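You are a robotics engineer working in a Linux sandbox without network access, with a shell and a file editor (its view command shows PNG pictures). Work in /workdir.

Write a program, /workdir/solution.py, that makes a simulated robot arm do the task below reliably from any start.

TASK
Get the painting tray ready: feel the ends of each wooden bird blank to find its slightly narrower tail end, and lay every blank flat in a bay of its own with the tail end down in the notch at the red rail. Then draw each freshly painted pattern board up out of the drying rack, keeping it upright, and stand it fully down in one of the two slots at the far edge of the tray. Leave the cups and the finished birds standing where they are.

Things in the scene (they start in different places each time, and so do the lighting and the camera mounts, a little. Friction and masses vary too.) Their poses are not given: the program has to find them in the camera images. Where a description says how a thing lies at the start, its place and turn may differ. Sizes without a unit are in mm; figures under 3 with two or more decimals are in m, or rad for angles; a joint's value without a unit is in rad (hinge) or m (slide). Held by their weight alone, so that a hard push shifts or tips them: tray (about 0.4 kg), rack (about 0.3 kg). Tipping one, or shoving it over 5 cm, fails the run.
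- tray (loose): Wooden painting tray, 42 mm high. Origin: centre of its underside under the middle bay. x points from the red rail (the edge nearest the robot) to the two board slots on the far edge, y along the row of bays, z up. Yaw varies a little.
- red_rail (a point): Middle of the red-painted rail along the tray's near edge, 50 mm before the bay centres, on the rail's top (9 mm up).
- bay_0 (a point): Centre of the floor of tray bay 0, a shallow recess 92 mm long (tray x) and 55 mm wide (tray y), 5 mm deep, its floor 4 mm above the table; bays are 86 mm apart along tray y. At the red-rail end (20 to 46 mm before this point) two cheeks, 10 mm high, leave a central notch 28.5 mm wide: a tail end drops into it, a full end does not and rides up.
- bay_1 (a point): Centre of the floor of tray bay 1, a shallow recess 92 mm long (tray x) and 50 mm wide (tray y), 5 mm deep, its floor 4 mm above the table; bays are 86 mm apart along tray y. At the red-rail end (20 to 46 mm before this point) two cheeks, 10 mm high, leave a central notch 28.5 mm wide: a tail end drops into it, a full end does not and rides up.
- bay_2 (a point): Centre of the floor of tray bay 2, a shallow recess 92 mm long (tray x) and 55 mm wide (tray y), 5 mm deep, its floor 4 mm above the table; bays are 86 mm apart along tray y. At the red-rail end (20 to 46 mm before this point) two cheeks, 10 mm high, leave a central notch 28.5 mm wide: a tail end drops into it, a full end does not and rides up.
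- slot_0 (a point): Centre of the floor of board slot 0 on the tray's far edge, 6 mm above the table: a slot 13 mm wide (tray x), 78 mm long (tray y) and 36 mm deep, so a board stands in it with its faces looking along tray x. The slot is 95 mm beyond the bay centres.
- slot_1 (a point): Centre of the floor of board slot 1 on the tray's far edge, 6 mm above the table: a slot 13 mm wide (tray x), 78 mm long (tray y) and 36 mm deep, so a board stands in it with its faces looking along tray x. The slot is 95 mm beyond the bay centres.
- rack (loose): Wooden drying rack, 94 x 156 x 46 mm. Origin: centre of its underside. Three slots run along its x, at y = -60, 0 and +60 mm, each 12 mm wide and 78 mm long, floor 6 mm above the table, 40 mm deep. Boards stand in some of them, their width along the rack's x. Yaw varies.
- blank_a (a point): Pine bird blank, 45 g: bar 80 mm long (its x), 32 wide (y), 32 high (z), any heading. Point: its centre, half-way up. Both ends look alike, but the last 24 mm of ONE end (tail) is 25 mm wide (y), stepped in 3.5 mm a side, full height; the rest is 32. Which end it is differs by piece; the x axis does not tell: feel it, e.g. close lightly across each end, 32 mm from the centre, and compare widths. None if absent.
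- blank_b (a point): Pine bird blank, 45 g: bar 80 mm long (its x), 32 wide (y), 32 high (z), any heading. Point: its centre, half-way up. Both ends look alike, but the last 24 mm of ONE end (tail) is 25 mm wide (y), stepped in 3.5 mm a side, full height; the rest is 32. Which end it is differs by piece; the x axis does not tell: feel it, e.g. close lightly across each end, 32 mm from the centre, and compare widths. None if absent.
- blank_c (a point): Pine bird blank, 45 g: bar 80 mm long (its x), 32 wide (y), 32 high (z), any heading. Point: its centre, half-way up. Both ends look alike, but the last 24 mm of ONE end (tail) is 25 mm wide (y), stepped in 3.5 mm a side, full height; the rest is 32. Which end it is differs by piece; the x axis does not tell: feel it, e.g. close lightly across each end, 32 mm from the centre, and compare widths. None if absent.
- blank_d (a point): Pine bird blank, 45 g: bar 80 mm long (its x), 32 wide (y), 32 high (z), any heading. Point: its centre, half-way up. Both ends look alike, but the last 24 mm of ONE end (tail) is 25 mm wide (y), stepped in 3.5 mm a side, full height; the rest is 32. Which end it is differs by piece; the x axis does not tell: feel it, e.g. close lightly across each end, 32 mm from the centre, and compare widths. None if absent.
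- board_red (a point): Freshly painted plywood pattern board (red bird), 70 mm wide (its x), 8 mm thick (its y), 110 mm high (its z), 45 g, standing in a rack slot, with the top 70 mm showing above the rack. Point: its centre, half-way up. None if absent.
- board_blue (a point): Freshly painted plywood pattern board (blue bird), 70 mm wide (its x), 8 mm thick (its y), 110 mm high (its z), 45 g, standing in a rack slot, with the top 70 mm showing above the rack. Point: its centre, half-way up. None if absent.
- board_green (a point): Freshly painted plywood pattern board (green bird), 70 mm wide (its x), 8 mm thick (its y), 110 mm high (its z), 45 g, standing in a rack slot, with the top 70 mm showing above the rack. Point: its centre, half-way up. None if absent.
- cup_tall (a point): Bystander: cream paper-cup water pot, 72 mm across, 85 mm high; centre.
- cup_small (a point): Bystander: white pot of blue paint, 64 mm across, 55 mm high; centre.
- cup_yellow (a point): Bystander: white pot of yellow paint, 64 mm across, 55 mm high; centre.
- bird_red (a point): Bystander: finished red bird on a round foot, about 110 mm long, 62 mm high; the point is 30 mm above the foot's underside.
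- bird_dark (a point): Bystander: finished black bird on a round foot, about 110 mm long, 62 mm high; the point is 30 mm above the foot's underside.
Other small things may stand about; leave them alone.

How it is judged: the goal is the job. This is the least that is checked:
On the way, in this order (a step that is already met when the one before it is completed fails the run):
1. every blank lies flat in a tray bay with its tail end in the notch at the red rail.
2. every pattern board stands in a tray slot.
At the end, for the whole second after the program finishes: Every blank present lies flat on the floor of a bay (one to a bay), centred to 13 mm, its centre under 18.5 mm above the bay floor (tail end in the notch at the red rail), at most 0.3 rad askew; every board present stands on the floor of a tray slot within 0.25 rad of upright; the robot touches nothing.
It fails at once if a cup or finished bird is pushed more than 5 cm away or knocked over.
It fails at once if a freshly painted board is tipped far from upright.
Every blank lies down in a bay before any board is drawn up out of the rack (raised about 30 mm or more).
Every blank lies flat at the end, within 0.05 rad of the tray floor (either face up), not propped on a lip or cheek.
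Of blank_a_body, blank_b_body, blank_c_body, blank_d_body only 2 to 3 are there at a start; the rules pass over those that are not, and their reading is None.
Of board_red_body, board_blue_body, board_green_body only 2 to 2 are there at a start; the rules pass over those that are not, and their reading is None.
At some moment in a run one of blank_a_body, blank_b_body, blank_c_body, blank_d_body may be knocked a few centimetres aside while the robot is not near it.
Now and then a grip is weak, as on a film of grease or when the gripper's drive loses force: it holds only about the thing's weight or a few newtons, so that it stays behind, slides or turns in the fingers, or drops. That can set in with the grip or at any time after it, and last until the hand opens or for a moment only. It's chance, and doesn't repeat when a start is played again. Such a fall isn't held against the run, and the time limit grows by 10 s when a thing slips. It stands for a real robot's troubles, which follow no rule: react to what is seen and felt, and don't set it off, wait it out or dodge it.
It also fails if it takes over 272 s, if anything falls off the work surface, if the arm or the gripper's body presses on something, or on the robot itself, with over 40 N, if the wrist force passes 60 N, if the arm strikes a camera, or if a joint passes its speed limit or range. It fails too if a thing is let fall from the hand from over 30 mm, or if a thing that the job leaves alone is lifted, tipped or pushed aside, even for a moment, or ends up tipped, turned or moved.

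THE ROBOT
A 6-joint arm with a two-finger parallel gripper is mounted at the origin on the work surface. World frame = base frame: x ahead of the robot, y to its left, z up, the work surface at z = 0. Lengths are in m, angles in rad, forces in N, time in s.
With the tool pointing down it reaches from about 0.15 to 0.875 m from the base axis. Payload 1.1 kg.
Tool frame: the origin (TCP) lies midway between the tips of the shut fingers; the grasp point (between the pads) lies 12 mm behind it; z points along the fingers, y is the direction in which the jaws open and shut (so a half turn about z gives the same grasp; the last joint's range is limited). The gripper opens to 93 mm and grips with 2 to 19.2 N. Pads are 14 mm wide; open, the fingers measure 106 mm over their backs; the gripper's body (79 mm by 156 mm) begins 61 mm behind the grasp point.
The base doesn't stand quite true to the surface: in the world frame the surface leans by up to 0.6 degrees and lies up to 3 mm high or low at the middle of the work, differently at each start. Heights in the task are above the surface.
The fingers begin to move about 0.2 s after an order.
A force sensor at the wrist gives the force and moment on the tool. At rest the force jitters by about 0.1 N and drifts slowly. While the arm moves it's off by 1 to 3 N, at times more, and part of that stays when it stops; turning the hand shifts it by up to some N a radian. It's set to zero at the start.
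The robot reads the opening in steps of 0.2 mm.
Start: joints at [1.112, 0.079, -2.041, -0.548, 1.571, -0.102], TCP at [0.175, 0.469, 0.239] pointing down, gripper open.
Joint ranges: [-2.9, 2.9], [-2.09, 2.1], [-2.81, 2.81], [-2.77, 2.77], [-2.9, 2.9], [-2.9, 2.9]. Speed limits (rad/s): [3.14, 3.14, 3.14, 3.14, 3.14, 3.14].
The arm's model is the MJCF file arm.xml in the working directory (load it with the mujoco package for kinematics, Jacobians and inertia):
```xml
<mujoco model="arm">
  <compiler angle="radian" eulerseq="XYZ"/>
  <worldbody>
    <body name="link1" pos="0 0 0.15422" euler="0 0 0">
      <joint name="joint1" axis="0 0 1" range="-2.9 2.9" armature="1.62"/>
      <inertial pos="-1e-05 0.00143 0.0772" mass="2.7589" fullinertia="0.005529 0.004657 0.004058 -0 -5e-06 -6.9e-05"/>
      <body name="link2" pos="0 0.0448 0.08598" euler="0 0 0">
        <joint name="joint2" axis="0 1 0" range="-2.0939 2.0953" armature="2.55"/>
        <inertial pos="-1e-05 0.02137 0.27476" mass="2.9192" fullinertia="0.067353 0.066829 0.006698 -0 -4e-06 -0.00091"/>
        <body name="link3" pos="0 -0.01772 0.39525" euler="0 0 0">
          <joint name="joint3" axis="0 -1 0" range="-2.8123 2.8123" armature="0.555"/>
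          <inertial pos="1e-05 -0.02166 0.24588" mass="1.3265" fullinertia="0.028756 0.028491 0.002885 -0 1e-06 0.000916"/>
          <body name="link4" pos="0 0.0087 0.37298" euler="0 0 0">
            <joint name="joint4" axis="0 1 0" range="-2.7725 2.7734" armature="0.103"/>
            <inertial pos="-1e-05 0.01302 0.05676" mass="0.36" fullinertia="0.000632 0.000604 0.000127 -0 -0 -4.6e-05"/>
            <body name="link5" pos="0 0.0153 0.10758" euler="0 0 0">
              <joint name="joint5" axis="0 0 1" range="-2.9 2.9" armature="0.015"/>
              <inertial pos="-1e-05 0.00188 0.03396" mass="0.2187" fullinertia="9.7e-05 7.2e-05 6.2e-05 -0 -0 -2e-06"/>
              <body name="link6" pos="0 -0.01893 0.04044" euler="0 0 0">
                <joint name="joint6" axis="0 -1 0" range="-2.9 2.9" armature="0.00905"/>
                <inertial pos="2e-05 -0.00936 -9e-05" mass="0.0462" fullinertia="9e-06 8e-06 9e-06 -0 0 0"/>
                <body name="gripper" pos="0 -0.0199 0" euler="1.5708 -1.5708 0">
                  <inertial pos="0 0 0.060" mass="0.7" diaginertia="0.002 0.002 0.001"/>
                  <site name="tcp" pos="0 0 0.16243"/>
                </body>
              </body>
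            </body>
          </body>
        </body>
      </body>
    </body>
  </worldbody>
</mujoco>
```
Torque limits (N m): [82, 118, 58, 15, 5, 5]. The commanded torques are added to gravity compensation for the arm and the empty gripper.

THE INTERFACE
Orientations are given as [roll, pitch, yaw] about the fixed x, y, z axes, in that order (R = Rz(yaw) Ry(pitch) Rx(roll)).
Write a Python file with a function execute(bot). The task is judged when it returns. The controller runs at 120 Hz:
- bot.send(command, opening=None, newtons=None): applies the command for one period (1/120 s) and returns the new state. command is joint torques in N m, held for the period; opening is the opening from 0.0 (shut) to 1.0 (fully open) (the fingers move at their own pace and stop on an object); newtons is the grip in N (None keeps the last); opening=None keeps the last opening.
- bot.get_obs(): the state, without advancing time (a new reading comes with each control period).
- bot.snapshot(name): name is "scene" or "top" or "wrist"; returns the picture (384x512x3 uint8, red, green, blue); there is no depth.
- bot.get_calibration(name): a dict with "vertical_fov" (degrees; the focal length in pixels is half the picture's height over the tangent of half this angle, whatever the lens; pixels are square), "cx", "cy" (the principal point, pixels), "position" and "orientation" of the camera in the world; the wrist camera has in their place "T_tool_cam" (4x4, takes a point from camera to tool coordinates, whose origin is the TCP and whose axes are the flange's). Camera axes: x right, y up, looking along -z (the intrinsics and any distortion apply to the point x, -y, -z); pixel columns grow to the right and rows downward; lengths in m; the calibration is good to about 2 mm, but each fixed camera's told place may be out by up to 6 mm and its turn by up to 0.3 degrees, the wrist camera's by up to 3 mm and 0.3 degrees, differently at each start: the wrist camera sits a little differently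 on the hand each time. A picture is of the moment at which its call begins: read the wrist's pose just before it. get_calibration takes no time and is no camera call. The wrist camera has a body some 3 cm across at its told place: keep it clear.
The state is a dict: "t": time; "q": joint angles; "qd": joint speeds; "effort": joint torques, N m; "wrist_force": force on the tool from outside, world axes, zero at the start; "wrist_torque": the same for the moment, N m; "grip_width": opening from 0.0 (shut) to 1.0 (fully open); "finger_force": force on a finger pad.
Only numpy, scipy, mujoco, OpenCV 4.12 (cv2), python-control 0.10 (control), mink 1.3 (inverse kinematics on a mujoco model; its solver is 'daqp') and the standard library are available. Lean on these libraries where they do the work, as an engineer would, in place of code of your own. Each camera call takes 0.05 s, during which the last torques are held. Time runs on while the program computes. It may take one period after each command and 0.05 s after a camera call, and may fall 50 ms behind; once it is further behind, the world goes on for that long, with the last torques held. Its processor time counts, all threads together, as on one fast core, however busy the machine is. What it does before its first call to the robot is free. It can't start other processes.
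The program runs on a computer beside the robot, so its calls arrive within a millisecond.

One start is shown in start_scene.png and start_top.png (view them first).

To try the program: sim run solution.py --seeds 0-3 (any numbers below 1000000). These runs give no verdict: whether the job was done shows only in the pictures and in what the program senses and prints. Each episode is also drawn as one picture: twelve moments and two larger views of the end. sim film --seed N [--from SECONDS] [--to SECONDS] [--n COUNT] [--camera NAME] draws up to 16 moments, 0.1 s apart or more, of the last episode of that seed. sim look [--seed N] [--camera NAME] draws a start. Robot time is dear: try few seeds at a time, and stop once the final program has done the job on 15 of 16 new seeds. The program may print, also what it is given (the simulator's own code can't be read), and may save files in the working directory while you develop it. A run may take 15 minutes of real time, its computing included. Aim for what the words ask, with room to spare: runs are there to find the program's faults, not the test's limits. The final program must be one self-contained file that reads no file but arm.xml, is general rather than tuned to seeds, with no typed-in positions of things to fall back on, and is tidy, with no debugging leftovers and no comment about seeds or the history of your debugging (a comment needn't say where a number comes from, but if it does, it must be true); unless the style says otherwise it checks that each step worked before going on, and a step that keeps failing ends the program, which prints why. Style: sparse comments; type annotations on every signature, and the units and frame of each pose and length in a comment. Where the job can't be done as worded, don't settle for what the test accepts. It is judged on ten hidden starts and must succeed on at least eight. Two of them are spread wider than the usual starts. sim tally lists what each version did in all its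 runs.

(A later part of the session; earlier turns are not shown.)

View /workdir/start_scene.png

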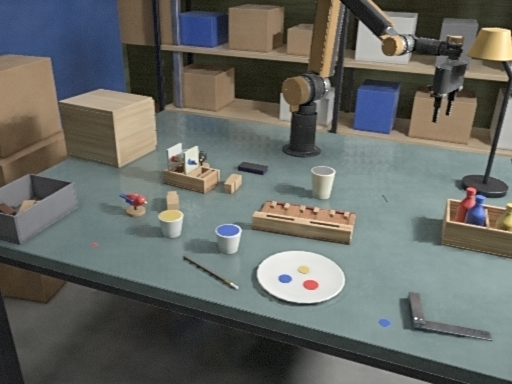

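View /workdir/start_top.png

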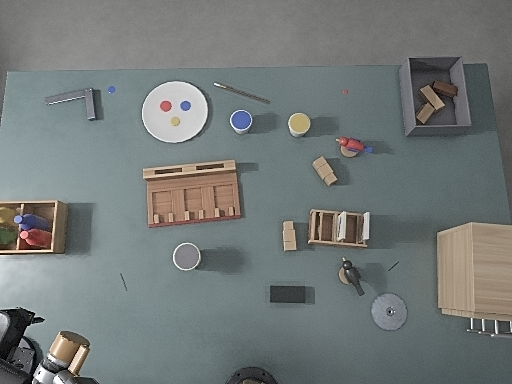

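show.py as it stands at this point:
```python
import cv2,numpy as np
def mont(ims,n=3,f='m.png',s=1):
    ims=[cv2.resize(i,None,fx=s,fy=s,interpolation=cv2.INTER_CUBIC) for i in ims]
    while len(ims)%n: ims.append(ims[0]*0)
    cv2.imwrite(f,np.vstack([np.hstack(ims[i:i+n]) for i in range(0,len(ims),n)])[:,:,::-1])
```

```bash
cd /workdir; cat > solution.py <<'E'
"""Lay the bird blanks tail-first in the tray's bays, then stand the pattern boards in its slots.

Units: m, rad, N, s. A pose is a 4x4 matrix. Poses and points are in the table frame unless a
comment says otherwise: the robot's base frame, raised and leant so that z = 0 is the work surface.
"""
from __future__ import annotations

from dataclasses import dataclass
from itertools import product
from typing import Any, Callable, Sequence

import cv2
import mink
import mujoco
import numpy as np
from scipy.optimize import least_squares
from scipy.spatial.transform import Rotation

Array = np.ndarray

# Tray frame, m.
BAY_Y = (-0.086, 0.0, 0.086)
BAY_FLOOR = 0.004
SEAT_X = 0.001  # centre of a blank with equal play at its shoulders and its head
SLOT_X, SLOT_Y = 0.095, (-0.059, 0.059)
SLOT_FLOOR, SLOT_TOP = 0.006, 0.042
TRAY_LOW, TRAY_HIGH = (-0.054, -0.131), (0.1095, 0.131)
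# Rack frame, m.
RACK_SLOT_Y = (-0.06, 0.0, 0.06)
RACK_HALF = (0.047, 0.078)
# Sizes, m.
BLANK_LENGTH, BLANK_WIDTH, TAIL_WIDTH = 0.080, 0.032, 0.025
BOARD_THICKNESS, BOARD_HEIGHT = 0.008, 0.110
JAW_TRAVEL = 0.093
HAND_HALF = (0.0395, 0.078)  # the gripper's body along tool x and y
# Grasps, m.
BLANK_GRIP_Z = 0.018  # TCP over the blank's underside: keeps the hand above the tall cup
BOARD_GRIP_Z = 0.072  # TCP over the board's lower edge
FEEL_X = 0.029  # from the blank's centre
BLANK_GAP, BOARD_GAP = 0.045, 0.030  # jaw openings
# TCP heights over the table, m.
LOW_CARRY_Z, TRAVEL_Z, BOARD_CARRY_Z = 0.075, 0.150, 0.205
# Forces, N.
FEEL_FORCE, GRIP_FORCE, TOUCH_FORCE, BUMP_FORCE = 3.0, 19.0, 3.5, 9.0

PERIOD = 1 / 120
WRIST_LIMIT = 2.8
MAX_TRIES = 4


class GiveUp(Exception):
    """The job cannot go on."""


class Setback(Exception):
    """A step did not work; look again and repeat it."""


# ---------------------------------------------------------------- geometry

def pose(x: float = 0.0, y: float = 0.0, z: float = 0.0, roll: float = 0.0, pitch: float = 0.0,
         yaw: float = 0.0) -> Array:
    matrix = np.eye(4)
    matrix[:3, :3] = Rotation.from_euler("xyz", [roll, pitch, yaw]).as_matrix()
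    matrix[:3, 3] = x, y, z
    return matrix


def apply(matrix: Array, points: Array | Sequence[float]) -> Array:
    return np.asarray(points) @ matrix[:3, :3].T + matrix[:3, 3]


def relative(frame: Array, other: Array) -> Array:
    """The pose `other` expressed in `frame`."""
    return np.linalg.solve(frame, other)


def heading(matrix: Array) -> float:
    return float(np.arctan2(matrix[1, 0], matrix[0, 0]))


def wrap(angle: float) -> float:
    return (angle + np.pi) % (2 * np.pi) - np.pi


def levelled(matrix: Array) -> Array:
    return pose(*matrix[:3, 3], yaw=heading(matrix))


def lattice(xs: Array | Sequence[float], ys: Array | Sequence[float], z: float) -> Array:
    """Points (len(xs), len(ys), 3) at height z."""
    x, y = np.meshgrid(xs, ys, indexing="ij")
    return np.stack([x, y, np.full(x.shape, z)], axis=-1)


def outside(frame: Array, low: Sequence[float], high: Sequence[float], points: Array) -> Array:
    """Plan distance (m) of points from a rectangle whose corners are given in `frame`; 0 inside."""
    local = apply(np.linalg.inv(frame), points)[..., :2]
    return np.linalg.norm(local - np.clip(local, low, high), axis=-1)


# ---------------------------------------------------------------- arm

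class Arm:
    """Computed-torque control of a downward-pointing hand."""

    COULOMB = np.array([1.37, 2.72, 1.05, 0.28, 0.09, 0.09])  # N m
    VISCOUS = np.array([1.2, 2.7, 0.85, 0.26, 0.19, 0.19])  # N m s/rad
    BANDWIDTH = np.array([28.0, 28.0, 28.0, 32.0, 36.0, 48.0])  # rad/s
    SIDE_OFFSET = 0.051  # m from the first joint's axis to the plane the TCP moves in

    def __init__(self, bot: Any) -> None:
        self.bot = bot
        self.model = mujoco.MjModel.from_xml_path("arm.xml")
        self.model.opt.gravity[:] = 0.0
        self.data = mujoco.MjData(self.model)
        self.solver = mink.Configuration(self.model)
        self.task = mink.FrameTask("tcp", "site", position_cost=1.0, orientation_cost=1.0)
        self.table = np.eye(4)  # pose of the table frame in the base frame
        self.state = bot.get_obs()
        self.q_ref, self.qd_ref, self.integral = self.state["q"].copy(), np.zeros(6), np.zeros(6)
        self.solver.update(self.q_ref)
        self.force = np.zeros(3)  # smoothed wrist force, base axes
        self.opening, self.newtons = 1.0, GRIP_FORCE
        start = self.tool()
        # The commanded TCP place, hand heading and hand pitch (about the jaws' axis).
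        self.place, self.yaw, self.pitch = start[:3, 3], heading(start), 0.0

    def tool_in_base(self) -> Array:
        self.data.qpos[:] = self.state["q"]
        mujoco.mj_kinematics(self.model, self.data)
        matrix = np.eye(4)
        matrix[:3, :3], matrix[:3, 3] = self.data.site_xmat[0].reshape(3, 3), self.data.site_xpos[0]
        return matrix

    def tool(self) -> Array:
        return relative(self.table, self.tool_in_base())

    def gap(self) -> float:
        """Jaw opening, m."""
        return self.state["grip_width"] * JAW_TRAVEL

    def bearing(self, place: Array) -> float:
        """First joint's angle with the TCP at `place`."""
        return np.arctan2(place[1], place[0]) - np.arcsin(self.SIDE_OFFSET / np.hypot(*place[:2]))

    def twist(self, place: Array, yaw: float) -> float:
        """Last joint's angle for a hand heading."""
        return wrap(self.bearing(place) - yaw)

    def can_face(self, place: Array, yaw: float) -> bool:
        return abs(self.twist(place, yaw)) < WRIST_LIMIT

    def easier(self, place: Array, yaw: float) -> float:
        """Of the two headings that give the same grasp, the one further from the wrist's stops."""
        return min(yaw, yaw + np.pi, key=lambda option: abs(self.twist(place, option)))

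    def solve(self, place: Array, yaw: float, pitch: float, steps: int = 2) -> Array:
        self.task.set_target(mink.SE3.from_matrix(self.table @ pose(*place, np.pi, pitch, yaw)))
        for _ in range(steps):
            step = mink.solve_ik(self.solver, [self.task], 1.0, "daqp", damping=1e-8, limits=[])
            self.solver.integrate_inplace(step, 1.0)
        return self.solver.q

    def send(self, torque: Array) -> None:
        self.state = self.bot.send(torque, self.opening, self.newtons)
        self.force += 0.3 * (self.state["wrist_force"] - self.force)

    def track(self, q_next: Array) -> None:
        qd_next = (q_next - self.q_ref) / PERIOD
        qdd = np.clip((qd_next - self.qd_ref) / PERIOD, -12.0, 12.0)
        spring = self.BANDWIDTH ** 2 * (self.q_ref - self.state["q"])
        damper = 1.6 * self.BANDWIDTH * (self.qd_ref - self.state["qd"])
        self.integral = np.clip(self.integral + 5.0 * PERIOD * spring, -20.0, 20.0)
        self.data.qpos[:], self.data.qvel[:] = self.state["q"], self.state["qd"]
        self.data.qacc[:] = qdd + spring + damper + self.integral
        mujoco.mj_inverse(self.model, self.data)
        friction = 0.9 * self.COULOMB * np.tanh(qd_next / 0.004) + self.VISCOUS * qd_next
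        self.q_ref, self.qd_ref = q_next, qd_next
        self.send(self.data.qfrc_inverse + friction)

    def hold(self, seconds: float) -> None:
        for _ in range(round(seconds / PERIOD)):
            self.track(self.q_ref)

    def rest(self) -> None:
        """Settle, then leave the arm on its joint friction so that it stays put while computing."""
        self.hold(0.15)
        self.integral[:] = 0.0
        self.send(np.zeros(6))

    def move(self, place: Array | Sequence[float], yaw: float | None = None, pitch: float = 0.0,
             speed: float = 0.5, limit: float = np.inf) -> bool:
        """Move the TCP in a straight line at up to `speed` (m/s). False if stopped by `limit` N."""
        yaw = self.yaw if yaw is None else yaw
        start = np.r_[self.place, self.twist(self.place, self.yaw), self.pitch]
        change = np.r_[place, self.twist(np.asarray(place), yaw), pitch] - start
        if abs(start[3] + change[3]) > WRIST_LIMIT + 0.07:
            raise Setback("the wrist cannot turn that far")
        distance, turn = np.linalg.norm(change[:3]), max(abs(change[3]), 3 * abs(change[4]))
        duration = max(0.3, 1.875 * distance / speed, 1.875 * turn / 2.2, np.sqrt(3.5 * distance))
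        offset = self.q_ref - self.solve(self.place, self.yaw, self.pitch, steps=4)
        baseline = self.force.copy()
        for u in np.linspace(0.0, 1.0, round(duration / PERIOD) + 1)[1:]:
            share = u ** 3 * (10 - 15 * u + 6 * u * u)
            now = start + share * change
            self.place, self.yaw, self.pitch = now[:3], self.bearing(now[:3]) - now[3], now[4]
            self.track(self.solve(self.place, self.yaw, self.pitch) + (1 - share) * offset)
            if np.linalg.norm(self.force - baseline) > limit:
                self.stop()
                return False
        return True

    def move_z(self, z: float, speed: float = 0.5, limit: float = np.inf) -> bool:
        return self.move([*self.place[:2], z], pitch=self.pitch, speed=speed, limit=limit)

    def touch_down(self, lowest: float, speed: float = 0.02) -> bool:
        """Lower the TCP steadily until something pushes back (True) or it reaches z = `lowest`."""
        self.hold(0.1)
        baseline, velocity = self.force[2], 0.0
        while self.place[2] > lowest:
            velocity = min(speed, velocity + 0.3 * PERIOD)
            self.place = self.place - [0.0, 0.0, velocity * PERIOD]
            self.track(self.solve(self.place, self.yaw, self.pitch))
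            if self.force[2] - baseline > TOUCH_FORCE:
                self.stop()
                return True
        return False

    def stop(self) -> None:
        self.place = self.tool()[:3, 3]
        self.q_ref = self.solve(self.place, self.yaw, self.pitch)
        self.qd_ref, self.integral = np.zeros(6), np.zeros(6)

    def travel(self, place: Array | Sequence[float], yaw: float) -> None:
        """Rise clear of everything if need be, then cross to `place`."""
        if self.place[2] < TRAVEL_Z - 0.001:
            self.move_z(TRAVEL_Z)
        self.move(place, yaw)

    def set_jaws(self, gap: float, newtons: float = GRIP_FORCE) -> None:
        self.opening, self.newtons = gap / JAW_TRAVEL, newtons

    def jaws(self, gap: float, newtons: float = GRIP_FORCE) -> float:
        """Drive the jaws towards `gap` (m), wait until they stand still and return their opening."""
        self.set_jaws(gap, newtons)
        self.hold(0.3)
        for _ in range(20):
            before = self.gap()
            self.hold(0.12)
            if abs(self.gap() - before) < 0.0003:
                break
        return self.gap()


# ---------------------------------------------------------------- models of the things

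PLAIN, PINE, WOOD, RED = range(4)
REDNESS = np.array([0, 1, 1, 2])
PALE_TOP = np.array([1, 1, 0, 0])


class Shape:
    """Boxes (x0, x1, y0, y1, z0, z1 in mm in the thing's frame, finish), sampled along their edges."""

    def __init__(self, boxes: Sequence[Sequence[float]], spacing: float) -> None:
        table = np.array(boxes, dtype=float)
        self.low, self.high = table[:, 0:6:2] / 1000, table[:, 1:6:2] / 1000
        self.finish = table[:, 6].astype(int)
        points, tangents = [], []
        for low, high in zip(self.low, self.high):
            for axis, corner in product(range(3), product((0, 1), repeat=3)):
                if corner[axis] == 0:
                    length = high[axis] - low[axis]
                    count = max(2, round(length / spacing))
                    along = np.outer((np.arange(count) + 0.5) / count * length, np.eye(3)[axis])
                    points.append(np.where(corner, high, low) + along)
                    tangents.append(np.tile(np.eye(3)[axis], (count, 1)))
        self.points, self.tangents = np.vstack(points), np.vstack(tangents)

    def cast(self, eye: Array, targets: Array) -> tuple[Array, Array, Array]:
        """First hit of each ray: share of the way to its target, redness, and if it is a pale top."""
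        rays = (targets - eye + 1e-12)[:, None]
        a, b = (self.low - eye) / rays, (self.high - eye) / rays
        entries = np.minimum(a, b)
        near = entries.max(axis=2)
        near[near > np.maximum(a, b).min(axis=2)] = np.inf
        rows, box = np.arange(len(targets)), near.argmin(axis=1)
        hit, on_top = np.isfinite(near[rows, box]), entries[rows, box].argmax(axis=1) == 2
        finish = self.finish[box]
        return near[rows, box], REDNESS[finish] * hit, PALE_TOP[finish] * hit * on_top

    def edges(self, eye: Array, focal: float) -> tuple[Array, Array, Array]:
        """Edge points that show from `eye`, a point beside each, and the expected steps towards it."""
        rays = self.points - eye
        across = np.cross(self.tangents, rays)
        across *= (np.linalg.norm(rays, axis=1) / focal / np.linalg.norm(across, axis=1))[:, None]
        _, red_a, pale_a = self.cast(eye, self.points + across)
        _, red_b, pale_b = self.cast(eye, self.points - across)
        steps = np.c_[np.sign(red_a - red_b), pale_a - pale_b]
        keep = steps.any(axis=1) & (self.cast(eye, self.points)[0] > 0.997)
        return self.points[keep], (self.points + across)[keep], steps[keep]


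def tray_shape() -> Shape:
    boxes = [(-54, 109.5, -131, 131, 0, 4, WOOD), (-54, -46, -131, 131, 4, 9, RED),
             (46, 54, -131, 131, 4, 9, WOOD), (80.5, 88.5, -131, 131, 4, 42, PINE),
             (101.5, 109.5, -131, 131, 4, 42, PINE)]
    boxes += [(-46, 46, *y, 4, 9, WOOD) for y in ((-131, -113.5), (-58.5, -25), (25, 58.5), (113.5, 131))]
    boxes += [(88.5, 101.5, *y, 4, 42, PINE) for y in ((-131, -98), (-20, 20), (98, 131))]
    for y, half in ((-86, 27.5), (0, 25), (86, 27.5)):
        boxes += [(-46, -20, y - half, y - 14.25, 4, 14, PINE), (-46, -20, y + 14.25, y + half, 4, 14, PINE)]
    return Shape(boxes, 0.005)


def rack_shape() -> Shape:
    boxes = [(-47, 47, -78, 78, 0, 6, WOOD), (-47, -39, -78, 78, 6, 46, PINE), (39, 47, -78, 78, 6, 46, PINE)]
    boxes += [(-39, 39, y + side - 3, y + side + 3, 6, 46, PINE) for y in (-60, 0, 60) for side in (-9, 9)]
    return Shape(boxes, 0.005)


# A blank's and a board's frames are at the middle of the underside; a blank's x runs tail to head.
TRAY, RACK = tray_shape(), rack_shape()
BLANK = Shape([(-16, 40, -16, 16, 0, 32, PINE), (-40, -16, -12.5, 12.5, 0, 32, PINE)], 0.002)
BLANK_ON_SIDE = Shape([(-16, 40, -16, 16, 0, 32, PINE), (-40, -16, -16, 16, 3.5, 28.5, PINE)], 0.002)
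BOARD = Shape([(-35, 35, -4, 4, 0, 110, PLAIN)], 0.0015)

# How far a fit may move a thing: x, y, z (m), roll, pitch, yaw (rad) in its own frame.
ON_TABLE = (0.02, 0.02, 0.0, 0.0, 0.0, 0.2)
LOOSE = (0.02, 0.02, 0.004, 0.03, 0.05, 0.2)
IN_HAND = (0.005, 0.002, 0.005, 0.0, 0.1, 0.01)


@dataclass(eq=False)
class Thing:
    shape: Shape
    pose: Array
    slack: Sequence[float] = ON_TABLE
    support: float = 0.0  # share of its edge points that the last fit found in the pictures

    @property
    def place(self) -> Array:
        return self.pose[:3, 3]


# ---------------------------------------------------------------- vision

def sample(image: Array, pixels: Array) -> Array:
    """Interpolate an image at a 2-D array of (column, row) pairs; 0 beyond its border."""
    return cv2.remap(image, pixels.astype(np.float32), None, cv2.INTER_LINEAR)


class View:
    """One picture. `carrier` is the base-frame pose of the tool, or of a fixed camera itself."""

    def __init__(self, image: Array, calibration: dict, carrier: Array, on_wrist: bool) -> None:
        self.carrier, self.on_wrist = carrier, on_wrist
        self.focal = image.shape[0] / 2 / np.tan(np.radians(calibration["vertical_fov"]) / 2)
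        self.centre = np.array([calibration["cx"], calibration["cy"]])
        rgb = image.astype(np.float32)
        self.edges = cv2.GaussianBlur(np.dstack([2 * (rgb[..., 0] - rgb[..., 1]), rgb[..., 1]]), (0, 0), 0.6)
        log = np.log(cv2.GaussianBlur(rgb, (0, 0), 0.8) + 8)
        # log(red / green) over the table's: about 0.1 for white, 0.27 for pine, 0.4 for the tray.
        self.hue = log[..., 0] - log[..., 1]
        self.hue -= np.percentile(self.hue[::4, ::4], 15)
        self.blueness = log[..., 2] - log[..., 1]
        self.usable = np.zeros(image.shape[:2], np.float32)
        self.usable[4:-4, 4:-4] = 1.0

    def project(self, points: Array) -> Array:
        """Pixels of points given in the camera's frame."""
        return self.centre + self.focal * points[..., :2] * [1, -1] / -points[..., 2:]

    def hide_hand(self, mount: Array, gap: float) -> None:
        # Finger tip, root and carriage: tool-frame half length, thickness and z range, m.
        parts = ((0.009, 0.008, -0.036, 0.002), (0.013, 0.015, -0.07, -0.033), (0.016, 0.04, -0.09, -0.063))
        for side, (half, thickness, *z) in product((-1, 1), parts):
            ys = side * (gap / 2 - 0.001), side * (gap / 2 + thickness)
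            corners = self.project(apply(np.linalg.inv(mount), list(product((-half, half), ys, z))))
            cv2.fillConvexPoly(self.usable, cv2.convexHull(corners.astype(np.int32)), 0.0)
        self.usable[-24:] = 0.0
        self.usable = cv2.erode(self.usable, np.ones((7, 7)))

    def wood(self, reddest: float = 0.62) -> Array:
        soft = np.clip((self.hue - 0.14) / 0.06, 0, 1) * np.clip((reddest - self.hue) / 0.03 + 0.5, 0, 1)
        return soft * (self.blueness > -0.45) * self.usable

    def clutter(self) -> Array:
        return (np.abs(self.hue) > 0.085).astype(np.float32)


class Eyes:
    """Takes pictures and fits the things' models to them."""

    MOUNT_SLACK = (0.002, 0.002, 0.002, 0.004, 0.004, 0.004)
    TABLE_SLACK = (0.0, 0.0, 0.006, 0.008, 0.008, 0.0)

    def __init__(self, arm: Arm) -> None:
        self.arm = arm
        self.calibration = {name: arm.bot.get_calibration(name) for name in ("top", "wrist")}
        self.mount = np.array(self.calibration["wrist"]["T_tool_cam"])  # camera in the tool frame

    def snap(self, name: str = "wrist") -> View:
        self.arm.rest()
        calibration, tool = self.calibration[name], self.arm.tool_in_base()
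        image = self.arm.bot.snapshot(name)
        if name == "top":
            return View(image, calibration, pose(*calibration["position"], *calibration["orientation"]), False)
        view = View(image, calibration, tool, True)
        view.hide_hand(self.mount, self.arm.gap())
        return view

    def look_down(self, target: Array, yaw: float, z: float, ahead: float = 0.0) -> View:
        """Picture with the TCP at height z and the camera over `target`, or `ahead` (m) past it."""
        offset = apply(pose(roll=np.pi, yaw=yaw), self.mount[:3, 3] - [ahead, 0.0, 0.0])
        place = np.r_[target[:2] - offset[:2], z]
        self.arm.travel(place, yaw)
        return self.snap()

    def camera(self, view: View) -> Array:
        return relative(self.arm.table, view.carrier @ self.mount if view.on_wrist else view.carrier)

    def read(self, view: View, image: Array, points: Array) -> Array:
        """Values of `image` at a lattice of points."""
        return sample(image, view.project(apply(np.linalg.inv(self.camera(view)), points)))

    def match(self, view: View, thing: Thing, reach: int) -> tuple[Array, Array, Array, float]:
        """Seek each model edge point within `reach` pixels: points, normals, pixels found, support."""
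        to_camera = relative(self.camera(view), thing.pose)
        points, beside, steps = thing.shape.edges(np.linalg.inv(to_camera)[:3, 3], view.focal)
        pixels = view.project(apply(to_camera, points))
        normals = view.project(apply(to_camera, beside)) - pixels
        normals /= np.linalg.norm(normals, axis=1, keepdims=True)
        offsets = np.arange(-reach - 1, reach + 1.1, 0.5)
        lines = pixels[:, None] + offsets[:, None] * normals[:, None]
        profile = sample(view.edges, lines)
        strength = np.maximum((profile[:, 2:] - profile[:, :-2]) * steps[:, None], 0).sum(axis=2)
        offsets, rows = offsets[1:-1], np.arange(len(points))
        best = (strength * np.exp(-0.5 * (offsets / reach) ** 2))[:, 1:-1].argmax(axis=1) + 1
        left, peak, right = (strength[rows, best + k] for k in (-1, 0, 1))
        shift = offsets[best] + 0.25 * (right - left) / np.maximum(2 * peak - left - right, 1e-6)
        seen = sample(view.usable, lines).min(axis=1) > 0.5
        found = seen & (peak > 7) & (peak >= np.maximum(left, right))
        support = (found & (np.abs(shift) < 1.0)).sum() / max(seen.sum(), 20)
        return points[found], normals[found], (pixels + shift[:, None] * normals)[found], support

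    def fit(self, pairs: Sequence[tuple[View, Thing]], reaches: Sequence[int] = (6, 3, 2),
            calibrate: bool = False) -> None:
        """Fit the things' poses to wrist views; if `calibrate`, the camera mount and table as well."""
        things = list(dict.fromkeys(thing for _, thing in pairs))
        starts = [self.mount, self.arm.table] + [thing.pose for thing in things]
        slack = np.array([self.MOUNT_SLACK, self.TABLE_SLACK] + [thing.slack for thing in things])
        slack[:2] *= calibrate
        free = slack > 0

        def poses(x: Array) -> list[Array]:
            change = np.zeros_like(slack)
            change[free] = x * slack[free]
            return [start @ pose(*row) if row.any() else start for start, row in zip(starts, change)]

        def residuals(x: Array, matches: list[tuple]) -> Array:
            mount, table, *placed = poses(x)
            errors = [x]
            for (view, thing), (points, normals, pixels, _) in zip(pairs, matches):
                to_camera = relative(view.carrier @ mount, table @ placed[things.index(thing)])
                errors.append(((view.project(apply(to_camera, points)) - pixels) * normals).sum(axis=1))
            return np.concatenate(errors)

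        x = np.zeros(free.sum())
        for reach in reaches:
            matches = [self.match(view, thing, reach) for view, thing in pairs]
            x = least_squares(residuals, x, args=(matches,), loss="cauchy", f_scale=0.25 * reach,
                              max_nfev=10, ftol=1e-4).x
            self.mount, self.arm.table, *placed = poses(x)
            for thing, placed_pose in zip(things, placed):
                thing.pose = placed_pose
        for thing in things:
            thing.support = np.mean([self.match(view, thing, 2)[3] for view, other in pairs if other is thing])


def find_rectangles(plan: Array, points: Array, size: Sequence[float], rim: float, threshold: float,
                    most: int) -> list[Array]:
    """Poses (z = 0), best first, of rectangles of `size` (m) that stand out from a `rim` (m) round them.

    `plan` holds a value from 0 to 1 for each of the lattice's `points`.
    """
    cell = np.linalg.norm(points[1, 0] - points[0, 0])
    half = np.array(size) / 2
    radius = int((np.linalg.norm(half) + rim) / cell) + 1
    span = np.arange(-radius, radius + 1) * cell
    window, yaws, scores = lattice(span, span, 0.0), np.radians(np.arange(-90, 90, 6)), []
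    for yaw in yaws:
        distance = outside(pose(yaw=yaw), -half, half, window)
        inner, ring = distance == 0, (distance > 0) & (distance < rim)
        kernel = (inner / inner.sum() - ring / ring.sum()).astype(np.float32)
        scores.append(cv2.filter2D(plan.astype(np.float32), -1, kernel, borderType=cv2.BORDER_CONSTANT))
    best, turn, found = np.max(scores, axis=0), np.argmax(scores, axis=0), []
    while best.max() > threshold and len(found) < most:
        index = np.unravel_index(best.argmax(), best.shape)
        found.append(pose(*points[index][:2], yaw=yaws[turn[index]]))
        best[outside(found[-1], -half, half, points) < 0.8 * half.min()] = 0.0
    return found


def around(centre: Array, radius: float, cell: float, z: float) -> Array:
    span = np.arange(-radius, radius, cell)
    return lattice(centre[0] + span, centre[1] + span, z)


def workspace(z: float) -> Array:
    return lattice(np.arange(0.15, 0.87, 0.003), np.arange(-0.66, 0.66, 0.003), z)


# ---------------------------------------------------------------- the job

class Job:
    def __init__(self, bot: Any) -> None:
        self.arm = Arm(bot)
        self.eyes = Eyes(self.arm)
        self.home = self.arm.place.copy(), self.arm.yaw  # out of the top camera's way
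        self.top = self.eyes.snap("top")
        self.tray, self.rack = self.spot_tray_and_rack()
        self.boards: list[Thing] = []
        self.tray_hue = 0.0

    def run(self) -> None:
        self.calibrate()
        count = self.lay_blanks(0)
        for board, slot_y in zip(self.boards, SLOT_Y):
            self.repeat("standing a board", lambda: self.stand_board(board, slot_y))
        self.lay_blanks(count)
        print(f"Done: {count} blanks laid, {len(self.boards)} boards stood.")

    def repeat(self, name: str, step: Callable[[], None]) -> None:
        for _ in range(MAX_TRIES):
            try:
                return step()
            except Setback as setback:
                print(f"{self.arm.state['t']:.0f} s, {name}: {setback}")
        raise GiveUp(f"{name} failed {MAX_TRIES} times")

    # ------------------------------------------------------------ finding things

    def off_tray(self, points: Array) -> Array:
        return outside(self.tray.pose, TRAY_LOW, TRAY_HIGH, points)

    def off_rack(self, points: Array) -> Array:
        return outside(self.rack.pose, np.negative(RACK_HALF), RACK_HALF, points)

    def spot_tray_and_rack(self) -> tuple[Thing, Thing]:
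        points = workspace(0.02)
        plan = self.eyes.read(self.top, self.top.wood(reddest=2.0), points)
        trays = find_rectangles(plan, points, np.subtract(TRAY_HIGH, TRAY_LOW), 0.025, 0.5, 1)
        if not trays:
            raise GiveUp("no tray in sight")
        tray = trays[0] @ pose(x=-(TRAY_LOW[0] + TRAY_HIGH[0]) / 2)
        points = workspace(0.04)
        plan = self.eyes.read(self.top, np.maximum(self.top.wood(), 0.6 * self.top.clutter()), points)
        plan *= outside(tray, TRAY_LOW, TRAY_HIGH, points) > 0.015
        racks = find_rectangles(plan, points, 2 * np.array(RACK_HALF), 0.025, 0.3, 5)
        if not racks:
            raise GiveUp("no rack in sight")
        woodiness = self.eyes.read(self.top, self.top.wood(), points)
        rack = next((option for option in racks if woodiness[
            outside(option, np.negative(RACK_HALF), RACK_HALF, points) == 0].mean() > 0.45), racks[0])
        return Thing(TRAY, tray), Thing(RACK, rack)

    def calibrate(self) -> None:
        """Fit tray, rack, table and camera mount together from several sides, then find the boards."""
        pairs = []
        tray_middle = apply(self.tray.pose, [0.028, 0.0, 0.0])
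        for thing, target, turns in ((self.rack, self.rack.place, (0.0, -1.57)),
                                     (self.tray, tray_middle, (-1.57, 0.0, 1.57))):
            yaw = self.arm.easier(target, heading(thing.pose))
            for turn in turns:
                z = 0.2 if turn == 0.0 or thing is self.rack else TRAVEL_Z
                turn = turn if self.arm.can_face(target, yaw + turn) else -turn
                pairs.append((self.eyes.look_down(target, yaw + turn, z, ahead=0.04), thing))
        self.fit_coarsely(pairs[:2])
        self.eyes.fit(pairs[2:], (20, 12, 6))
        self.eyes.fit(pairs, (5, 3, 2), calibrate=True)
        for name, thing in (("tray", self.tray), ("rack", self.rack)):
            if thing.support < 0.35:
                raise GiveUp(f"the {name} does not look as expected from close by")
        self.touch_tray()
        options = [self.fit_board([view for view, _ in pairs[:2]], y) for y in RACK_SLOT_Y]
        self.boards = sorted(options, key=lambda board: board.support)[1:]
        self.boards.sort(key=lambda board: -board.place[1])

    def fit_coarsely(self, pairs: Sequence[tuple[View, Thing]]) -> None:
        """The rack's slats repeat, so fit it from several starts along their row and keep the best."""
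        trials = [Thing(RACK, self.rack.pose @ pose(y=y)) for y in (0.0, -0.01, 0.01, -0.02, 0.02)]
        for trial in trials:
            self.eyes.fit([(view, trial) for view, _ in pairs], (12, 6, 3))
        self.rack.pose = max(trials, key=lambda trial: trial.support).pose

    def touch_tray(self) -> None:
        """Pictures give only the camera's height over the table; a touch gives the finger tips'."""
        self.arm.set_jaws(0.0)
        spot = apply(self.tray.pose, [SLOT_X, 0.0, SLOT_TOP])
        self.arm.travel([*spot[:2], TRAVEL_Z], self.arm.easier(spot, self.arm.yaw))
        self.arm.move_z(SLOT_TOP + 0.012, limit=BUMP_FORCE)
        if not self.arm.touch_down(SLOT_TOP - 0.012, speed=0.01):
            raise GiveUp("the tray is not where it was seen")
        error = self.arm.tool()[2, 3] - SLOT_TOP
        self.arm.table = self.arm.table @ pose(z=error)
        self.arm.place = self.arm.place - [0.0, 0.0, error]
        self.eyes.mount = pose(z=-error) @ self.eyes.mount

    def fit_board(self, views: Sequence[View], slot_y: float) -> Thing:
        """The top edge of the board in a rack slot; it may lean, so try a few starts."""
        trials = [Thing(BOARD, self.rack.pose @ pose(0.0, slot_y + lean, SLOT_FLOOR),
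                        (0.004, 0.004, 0.0, 0.0, 0.0, 0.03)) for lean in (0.0, -0.006, 0.006)]
        for trial in trials:
            self.eyes.fit([(view, trial) for view in views], (7, 3, 2))
        return max(trials, key=lambda trial: trial.support)

    def fit_blank(self, views: Sequence[View], guess: Array, slack: Sequence[float]) -> Thing:
        trials = [Thing(shape, guess @ pose(yaw=turn), slack)
                  for shape in (BLANK, BLANK_ON_SIDE) for turn in (0.0, np.pi)]
        for trial in trials:
            self.eyes.fit([(view, trial) for view in views])
        return max(trials, key=lambda trial: trial.support + 0.03 * (trial.shape is BLANK))

    def pine(self, view: View, points: Array) -> Array:
        """Plan of the pine-coloured wood that is neither the rack nor the tray's slotted edge."""
        edge = outside(self.tray.pose, (SLOT_X - 0.016, TRAY_LOW[1]), TRAY_HIGH, points)
        plan = self.eyes.read(view, view.wood(reddest=self.tray_hue - 0.055), points)
        return plan * (edge > 0.003) * (self.off_rack(points) > 0.003)

    def blanks_on_tray(self) -> list[Thing]:
        """Look at the tray, update its pose and return the blanks that lie on or against it."""
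        view = self.eyes.look_down(self.tray.place, heading(self.tray.pose), TRAVEL_Z + 0.02, ahead=0.03)
        self.eyes.fit([(view, self.tray)], (10, 5, 3, 2))
        ribs = apply(self.tray.pose, lattice(np.arange(-0.04, 0.075, 0.003), (-0.12, -0.043, 0.043, 0.12), 0.009))
        self.tray_hue = float(np.percentile(self.eyes.read(view, view.hue, ribs), 60))
        points = around(self.tray.place, 0.2, 0.002, BAY_FLOOR + BLANK_WIDTH)
        guesses = find_rectangles(self.pine(view, points), points, (BLANK_LENGTH, BLANK_WIDTH), 0.012, 0.4, 5)
        blanks = [self.fit_blank([view], pose(z=BAY_FLOOR) @ guess, LOOSE)
                  for guess in guesses if self.off_tray(guess[:3, 3]) < 0.02]
        return [blank for blank in blanks if blank.support > 0.4]

    def blanks_on_table(self) -> list[Array]:
        """Rough poses from the top camera, nearest the tray first."""
        self.arm.travel(*self.home)
        self.top = self.eyes.snap("top")
        points = workspace(0.025)
        plan = self.eyes.read(self.top, self.top.wood(), points)
        plan *= (self.off_tray(points) > 0.006) & (self.off_rack(points) > 0.008)
        guesses = find_rectangles(plan, points, (BLANK_LENGTH, BLANK_WIDTH), 0.014, 0.5, 6)
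        return sorted((guess for guess in guesses if np.hypot(*guess[:2, 3]) < 0.82),
                      key=lambda guess: self.off_tray(guess[:3, 3]))

    def inspect(self, guess: Array) -> tuple[Thing, View] | None:
        """Fit the blank nearest a rough pose from straight above, if there is one."""
        self.arm.set_jaws(JAW_TRAVEL)
        place = guess[:3, 3]
        view = self.eyes.look_down(place, self.arm.easier(place, heading(guess)), TRAVEL_Z)
        points = around(place, 0.11, 0.0015, place[2] + BLANK_WIDTH)
        options = find_rectangles(self.pine(view, points), points, (BLANK_LENGTH, BLANK_WIDTH), 0.012, 0.4, 3)
        for option in sorted(options, key=lambda option: np.linalg.norm(option[:2, 3] - place[:2])):
            on_tray = self.off_tray(option[:3, 3]) < 0.04
            blank = self.fit_blank([view], pose(z=place[2]) @ option, LOOSE if on_tray else ON_TABLE)
            if blank.support > 0.5 and self.bay_of(blank) is None:
                return blank, view
        return None

    def bay_of(self, blank: Thing) -> float | None:
        """Tray y of the bay in which the blank lies flat with its tail in the notch, if any."""
        local = relative(self.tray.pose, blank.pose)
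        tail, head = apply(local, [[-0.03, 0.0, 0.0], [0.03, 0.0, 0.0]])
        bay_y = min(BAY_Y, key=lambda y: abs(y - tail[1]))
        seated = (blank.shape is BLANK and abs(heading(local)) < 0.2 and abs(tail[1] - bay_y) < 0.003
                  and abs(local[0, 3] - SEAT_X) < 0.006 and (tail[2] + head[2]) / 2 < BAY_FLOOR + 0.003)
        return bay_y if seated else None

    # ------------------------------------------------------------ blanks

    def lay_blanks(self, expected: int) -> int:
        """Work until a fresh look shows every blank, and at least `expected`, seated. Returns how many."""
        for _ in range(3 * MAX_TRIES):
            self.arm.set_jaws(JAW_TRAVEL)
            on_tray = self.blanks_on_tray()
            strays = [blank for blank in on_tray if self.bay_of(blank) is None]
            seated = len(on_tray) - len(strays)
            guesses = [pose(z=BAY_FLOOR - blank.place[2]) @ levelled(blank.pose) for blank in strays]
            guesses = guesses or self.blanks_on_table()
            target = next(filter(None, map(self.inspect, guesses)), None)
            if target is None:
                if seated >= max(expected, 2):
                    return seated
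                raise GiveUp(f"only {seated} blanks are in their bays and no other is in sight")
            expected = max(expected, seated + 1)
            try:
                self.lay_blank(*target, [blank for blank in on_tray
                                         if np.linalg.norm(blank.place - target[0].place) > 0.015])
            except Setback as setback:
                print(f"{self.arm.state['t']:.0f} s, laying a blank: {setback}")
        raise GiveUp("the blanks keep failing to seat")

    def lay_blank(self, blank: Thing, view: View, others: Sequence[Thing]) -> None:
        frame = levelled(blank.pose)
        stations = [frame @ pose(x=x) for x in (-FEEL_X, 0.0, FEEL_X)]
        cramped = max(self.crowding(view, blank, station, BLANK_GAP) for station in stations) > 0.1
        if cramped or not self.arm.can_face(blank.place, heading(frame)):
            return self.move_into_open(blank, view)
        self.reach_for(stations[0], BLANK_GAP)
        widths = [self.feel(station) for station in (stations[0], stations[2])]
        print(f"{self.arm.state['t']:.0f} s: ends feel {1000 * widths[0]:.1f} and {1000 * widths[1]:.1f} mm wide")
        if abs(min(widths) - TAIL_WIDTH) > 0.003 or abs(max(widths) - BLANK_WIDTH) > 0.003:
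            raise Setback("the ends do not feel like a tail and a head")
        if widths[0] > widths[1]:
            frame = frame @ pose(yaw=np.pi)
            if not self.arm.can_face(blank.place, heading(frame)):
                return self.move_into_open(blank, view)
            self.reach_for(frame, BLANK_GAP)
        self.slide_to(frame)
        self.take_blank(BLANK_WIDTH, Thing(BLANK, frame))
        self.seat_blank(self.free_bay(others))

    def free_bay(self, others: Sequence[Thing]) -> float:
        """Tray y of the empty bay furthest from the hand, so later blanks cross no laid one."""
        taken = [relative(self.tray.pose, blank.pose)[1, 3] for blank in others]
        hand_y = relative(self.tray.pose, self.arm.tool())[1, 3]
        empty = [y for y in BAY_Y if all(abs(y - other) > 0.045 for other in taken)]
        return max(empty or [min(BAY_Y, key=lambda y: abs(y - hand_y))], key=lambda y: abs(y - hand_y))

    def crowding(self, view: View, blank: Thing, grasp: Array, gap: float) -> float:
        """0 for a free grasp, up to 1 as the fingers' room is taken, more if the hand would hit a board."""
        for board in self.boards:
            outline = apply(board.pose, lattice(np.linspace(-0.035, 0.035, 15), (-0.004, 0.004), 0.0))
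            clearance = outside(grasp, np.negative(HAND_HALF), HAND_HALF, outline).min()
            if clearance < 0.005:
                return 2.0 if clearance == 0 else 1.0
        taken = np.maximum(view.clutter() * (view.hue < self.tray_hue - 0.055), view.hue > 0.62)
        shares = []
        for side in (-1, 1):
            ys = side * (gap / 2 + np.linspace(-0.001, 0.009, 6))
            points = apply(grasp, lattice(np.linspace(-0.009, 0.009, 7), ys, BLANK_WIDTH))
            low_tray = outside(self.tray.pose, TRAY_LOW, (SLOT_X - 0.018, TRAY_HIGH[1]), points) < 0.004
            shares.append((self.eyes.read(view, taken.astype(np.float32), points) * ~low_tray).mean())
        return max(shares)

    def reach_for(self, grasp: Array, gap: float) -> None:
        """Lower the open fingers astride `grasp`, a level pose at the height of the blank's underside."""
        self.arm.set_jaws(gap)
        self.arm.travel([*grasp[:2, 3], TRAVEL_Z], heading(grasp))
        z = max(grasp[2, 3], 0.0) + BLANK_GRIP_Z
        self.arm.hold(0.1)
        if not (self.arm.move_z(z + 0.025, speed=0.25, limit=BUMP_FORCE)
                and self.arm.move_z(z, speed=0.06, limit=TOUCH_FORCE + 1)):
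            raise Setback("something is in the way of the hand")

    def slide_to(self, grasp: Array) -> None:
        if not self.arm.move([*grasp[:2, 3], self.arm.place[2]], speed=0.15, limit=BUMP_FORCE):
            raise Setback("something is in the way of the fingers")

    def feel(self, station: Array) -> float:
        """Width (m) of the blank at a station."""
        self.slide_to(station)
        self.arm.hold(0.05)
        width = self.arm.jaws(0.0, FEEL_FORCE)
        self.arm.jaws(BLANK_GAP)
        return width

    def grip(self, width: float) -> None:
        self.arm.hold(0.05)
        self.arm.jaws(0.0, FEEL_FORCE)
        if abs(self.arm.jaws(0.0) - width) > 0.004:
            self.arm.jaws(min(width + 0.015, JAW_TRAVEL))
            raise Setback("the fingers did not close on the thing")

    def check_held(self, width: float) -> None:
        if self.arm.gap() < width - 0.004:
            raise Setback("it slipped out of the fingers")

    def slip(self, thing: Thing, grasp: Array) -> Array:
        """How far the held thing is seen to have moved from `grasp`, its pose in the tool frame."""
        expected = self.arm.tool() @ grasp
        held = Thing(thing.shape, expected, IN_HAND)
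        self.eyes.fit([(self.eyes.snap(), held)], (14, 7, 3, 2))
        return relative(expected, held.pose)

    def take_blank(self, width: float, blank: Thing) -> None:
        """Grip and lift a little; if the blank does not come along, put it back."""
        self.grip(width)
        z, grasp = self.arm.place[2], relative(self.arm.tool(), blank.pose)
        self.arm.move_z(z + 0.01, speed=0.06)
        self.check_held(width)
        if self.slip(blank, grasp)[2, 3] < -0.005:
            self.arm.touch_down(z)
            self.arm.jaws(min(width + 0.013, JAW_TRAVEL))
            raise Setback("it slid in the fingers")

    def carry(self, place: Array, yaw: float, width: float) -> None:
        """Carry a blank to above `place`, low if nothing but the tray and other blanks is on the way."""
        points = workspace(0.03)
        start = self.arm.place
        route = pose(*start, yaw=np.arctan2(place[1] - start[1], place[0] - start[0]))
        near = outside(route, (0.0, 0.0), (np.linalg.norm(place[:2] - start[:2]), 0.0), points)
        woody = cv2.dilate(self.top.wood(), np.ones((5, 5))) > 0.5
        tall = self.eyes.read(self.top, (self.top.clutter() * ~woody).astype(np.float32), points) > 0.5
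        low = ((tall & (self.off_tray(points) > 0.01))[near < 0.08].sum() < 8
               and self.off_rack(points[near < 0.005]).min() > 0.08
               and all(near[outside(board.pose, (0, 0), (0, 0), points) < 0.01].min() > 0.09
                       for board in self.boards))
        z = LOW_CARRY_Z if low else TRAVEL_Z
        self.arm.move_z(z, speed=0.25)
        self.check_held(width)
        self.arm.move([*place[:2], z], yaw, speed=0.4)
        self.check_held(width)

    def seat_blank(self, bay_y: float) -> None:
        seat = self.tray.pose @ pose(SEAT_X, bay_y, BAY_FLOOR)
        z = BAY_FLOOR + BLANK_GRIP_Z
        self.carry(seat[:3, 3], heading(seat), BLANK_WIDTH)
        self.arm.move_z(z + 0.024, speed=0.25, limit=BUMP_FORCE)
        self.check_held(BLANK_WIDTH)
        slip = self.slip(Thing(BLANK, seat), pose(z=BLANK_GRIP_Z, roll=np.pi))
        along, sunk = np.clip(slip[0, 3], -0.02, 0.02), np.clip(-slip[2, 3], 0.0, 0.012)
        for dx, dy in ((0.0, 0.0), (0.0, 0.002), (0.0, -0.002), (0.003, 0.0), (-0.003, 0.0), (0.0, 0.0)):
            self.arm.move([*apply(seat, [dx - along, dy, 0.0])[:2], z + sunk + 0.014], speed=0.08)
            self.arm.touch_down(z - 0.003)
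            if self.arm.tool()[2, 3] < z + sunk + 0.0025:
                break
            self.arm.move_z(z + sunk + 0.014, speed=0.08) if False else None
        self.arm.jaws(BLANK_GAP)

    def open_spot(self, blank: Thing) -> Array:
        """The nearest bare place with room for the hand all round."""
        points = workspace(0.02)
        taken = self.eyes.read(self.top, self.top.clutter(), points) > 0.5
        taken &= outside(blank.pose, (-0.04, -0.016), (0.04, 0.016), points) > 0.018
        taken = cv2.morphologyEx(taken.astype(np.uint8), cv2.MORPH_OPEN, np.ones((3, 3)))
        room = cv2.distanceTransform(1 - taken, cv2.DIST_L2, 5) * (points[1, 0, 0] - points[0, 0, 0])
        room = np.minimum(np.minimum(room, self.off_rack(points) - 0.04), 0.07)
        reach = np.hypot(points[..., 0], points[..., 1])
        cost = np.linalg.norm(points[..., :2] - blank.place[:2], axis=-1) - 10 * room
        cost[(reach < 0.3) | (reach > 0.72)] = np.inf
        return points[np.unravel_index(cost.argmin(), cost.shape)]

    def move_into_open(self, blank: Thing, view: View) -> None:
        """Put a hemmed-in or awkwardly turned blank down in the open, side-on to the robot."""
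        frame = levelled(blank.pose)
        options = [(frame @ pose(x=x), BLANK_GAP, BLANK_WIDTH, abs(x)) for x in (0.0, 0.014, -0.012, 0.028)]
        options += [(frame @ pose(x=-FEEL_X), BLANK_GAP, TAIL_WIDTH, FEEL_X),
                    (frame @ pose(yaw=np.pi / 2), JAW_TRAVEL, BLANK_LENGTH, 0.02)]
        grasp, gap, width, _ = min(options, key=lambda o: self.crowding(view, blank, o[0], o[1]) + o[3])
        if self.crowding(view, blank, grasp, gap) > 1.0:
            raise Setback("a board leaves no room for the hand")
        print(f"{self.arm.state['t']:.0f} s: moving a blank into the open")
        grasp = pose(*grasp[:3, 3], yaw=self.arm.easier(grasp[:3, 3], heading(grasp)))
        spot = self.open_spot(blank)
        ends = [pose(*spot[:2], yaw=self.arm.bearing(spot) + turn) @ relative(frame, grasp)
                for turn in (np.pi / 2, -np.pi / 2)]
        end = min(ends, key=lambda end: abs(self.arm.twist(end[:3, 3], heading(end))
                                            - self.arm.twist(grasp[:3, 3], heading(grasp))))
        self.reach_for(grasp, gap)
        self.take_blank(width, blank)
        self.carry(end[:3, 3], heading(end), width)
        self.arm.move_z(BLANK_GRIP_Z + 0.015, speed=0.2, limit=BUMP_FORCE)
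        self.arm.touch_down(BLANK_GRIP_Z - 0.008)
        self.arm.jaws(gap)

    # ------------------------------------------------------------ boards

    def stand_board(self, board: Thing, slot_y: float) -> None:
        self.draw_board(board)
        slot = self.tray.pose @ pose(SLOT_X, slot_y, SLOT_FLOOR, yaw=np.pi / 2)
        yaw = self.arm.easier(slot[:3, 3], heading(slot))
        self.arm.move_z(BOARD_CARRY_Z, speed=0.3)
        self.arm.move([*slot[:2, 3], BOARD_CARRY_Z], yaw, speed=0.5)
        z = SLOT_FLOOR + BOARD_GRIP_Z
        rim = z + SLOT_TOP - SLOT_FLOOR
        self.arm.move_z(rim + 0.03, speed=0.25, limit=BUMP_FORCE)
        if self.arm.gap() < BOARD_THICKNESS / 2:
            raise GiveUp("a board slipped out of the fingers on the way to the tray")
        for dx, dy in ((0.0, 0.0), (0.0, 0.003), (0.0, -0.003), (0.005, 0.0), (-0.005, 0.0),
                       (0.01, 0.0), (-0.01, 0.0), (0.018, 0.0), (-0.018, 0.0)):
            self.arm.move([*apply(slot, [dx, dy, 0.0])[:2], self.arm.place[2]], speed=0.08)
            self.arm.touch_down(z + 0.006, speed=0.04) or self.arm.touch_down(z - 0.003)
            if self.arm.tool()[2, 3] < rim - 0.004:
                break
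            self.arm.move_z(self.arm.place[2] + 0.005, speed=0.08)
        else:
            raise GiveUp("a board will not go into its slot")
        self.arm.jaws(BOARD_GAP)
        board.pose, board.slack = slot, (0.004, 0.008, 0.003, 0.0, 0.0, 0.04)
        self.arm.move_z(TRAVEL_Z, speed=0.2)
        self.eyes.fit([(self.eyes.look_down(slot[:3, 3], yaw, TRAVEL_Z + 0.01), board)], (14, 7, 3, 2))
        if board.support < 0.3 or board.place[2] > SLOT_FLOOR + 0.008:
            raise GiveUp("a board is not seen standing in its slot")

    def draw_board(self, board: Thing) -> None:
        """Grip a board by its faces and raise it part of the way, checking that it comes along."""
        self.arm.set_jaws(JAW_TRAVEL)
        yaw = self.arm.easier(board.place, heading(self.rack.pose))
        slot_y = min(RACK_SLOT_Y, key=lambda y: abs(y - relative(self.rack.pose, board.pose)[1, 3]))
        view = self.eyes.look_down(board.place, yaw, TRAVEL_Z + 0.02)
        self.eyes.fit([(view, self.rack)], (5, 3, 2))
        seen = self.fit_board([view], slot_y)
        if seen.support < 0.3:
            raise Setback("the board is not seen in the rack")
        x, y = relative(self.rack.pose, seen.pose)[:2, 3]
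        place = apply(self.rack.pose, [np.clip(x, -0.006, 0.006), np.clip(y, slot_y - 0.001, slot_y + 0.001), 0])
        yaw = self.arm.easier(place, heading(self.rack.pose))
        z = SLOT_FLOOR + BOARD_GRIP_Z
        self.arm.set_jaws(BOARD_GAP + 2 * abs(y - slot_y))
        self.arm.travel([*place[:2], TRAVEL_Z], yaw)
        self.arm.hold(0.2)
        if not self.arm.move_z(z, speed=0.1, limit=TOUCH_FORCE + 1):
            raise Setback("something is in the way of the hand")
        self.grip(BOARD_THICKNESS)
        free = self.arm.move_z(z + 0.022, speed=0.06, limit=BUMP_FORCE)
        slip = self.slip(board, pose(z=BOARD_GRIP_Z, roll=np.pi))
        if not free or self.arm.gap() < BOARD_THICKNESS / 2 or slip[2, 3] < -0.006:
            self.arm.touch_down(z)
            self.arm.jaws(BOARD_GAP)
            raise Setback("the board did not come up with the hand")


def execute(bot: Any) -> None:
    try:
        Job(bot).run()
    except (GiveUp, Setback) as reason:
        print(f"Stopped: {reason}")
E
cat > off.py <<'E'
import pickle,time,sys;from show import *;import solution as s;from solution import *
np.set_printoptions(precision=4,suppress=True,linewidth=200)
class Bot:
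    def __init__(s,c): s.c=c
    def get_obs(s): return dict(q=np.array([1.112,.079,-2.041,-.548,1.571,-.102]),t=0)
    def get_calibration(s,n): return s.c[n]
def mk(c):
    j=Job.__new__(Job); j.arm=Arm(Bot(c)); j.eyes=Eyes(j.arm); return j
def wv(j,T,im,gap=.093):
    v=View(im,j.eyes.calibration['wrist'],T,True); v.hide_hand(j.eyes.mount,gap); v.im=im; return v
def tv(j,im):
    c=j.eyes.calibration['top']; v=View(im,c,pose(*c['position'],*c['orientation']),False); v.im=im; return v
def p6(T): return np.r_[T[:3,3]*1000,Rotation.from_matrix(T[:3,:3]).as_euler('xyz')]
def draw(e,v,things,k=2):
    im=cv2.resize((v.im*(.6+.4*v.usable[...,None])).astype('u1'),None,fx=k,fy=k,interpolation=cv2.INTER_CUBIC)
    for t in things:
        T=relative(e.camera(v),t.pose); P=t.shape.edges(np.linalg.inv(T)[:3,3],v.focal)[0]
        for p in v.project(apply(T,P)): cv2.circle(im,tuple(((p+.5)*k-.5).round().astype(int).tolist()),1 if k>2 else 0,(0,0,255),-1)
    return im
E
cat > t1.py <<'E'
from off import *
c,S,L=pickle.load(open('d/p1.pkl','rb'))
j=mk(c); j.top=tv(j,S[0][3]); t=time.time(); j.tray,j.rack=j.spot_tray_and_rack(); print(time.time()-t,p6(j.tray.pose),p6(j.rack.pose))
V={i:wv(j,S[i][2],S[i][3]) for i in range(3,16)}
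pr=[(V[i],j.rack) for i in (13,14,15)];pt=[(V[i],j.tray) for i in (3,4,5,6)]
t=time.time();j.fit_coarsely(pr);print(time.time()-t,j.rack.support);j.eyes.fit(pt,(20,12,6));m0=j.eyes.mount
print(p6(j.tray.pose),p6(j.rack.pose))
t=time.time();j.eyes.fit(pr+pt,(5,3,2),True);print(time.time()-t)
print(p6(j.tray.pose),p6(j.rack.pose),j.tray.support,j.rack.support,p6(relative(m0,j.eyes.mount)),p6(j.arm.table))
B=[j.fit_board([V[13],V[14]],y) for y in RACK_SLOT_Y]
for b in B: print(p6(relative(j.rack.pose,b.pose)),b.support)
j.tray_hue=.4
for i in (7,8,9,12):
    pts=around(np.array([.577,-.019]),.06,.0015,.032);g=find_rectangles(j.pine(V[i],pts),pts,(.08,.032),.012,.4,1)[0]
    t=time.time();b=j.fit_blank([V[i]],g,ON_TABLE);print(time.time()-t,p6(b.pose),b.support,b.shape is BLANK, p6(j.fit_blank([V[i]],g,LOOSE).pose))
# per-edge residuals in object frame
for th,prs in ((j.tray,pt),(j.rack,pr)):
  for ax in (0,1):
    R={}
    for v,_ in prs:
        P,N,px,_=j.eyes.match(v,th,3);T=relative(j.eyes.camera(v),th.pose);u=v.project(apply(T,P));J=((v.project(apply(T,P+np.eye(3)[ax]*.001))-u)*N).sum(1);e=((px-u)*N).sum(1)
        for p,a,b_ in zip(P,J,e):
            if abs(a)>.6: R.setdefault((round(p[ax]*1e3,2),round(p[2]*1e3)),[]).append(b_/a)
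    print('axis',ax,{(float(k[0]),k[1]):(round(float(np.median(r)),2),len(r)) for k,r in sorted(R.items()) if len(r)>7})
mont([draw(j.eyes,V[i],[j.tray]) for i in (4,5)]+[draw(j.eyes,V[i],[j.rack]+B) for i in (13,15)],2)
E
python t1.py
```

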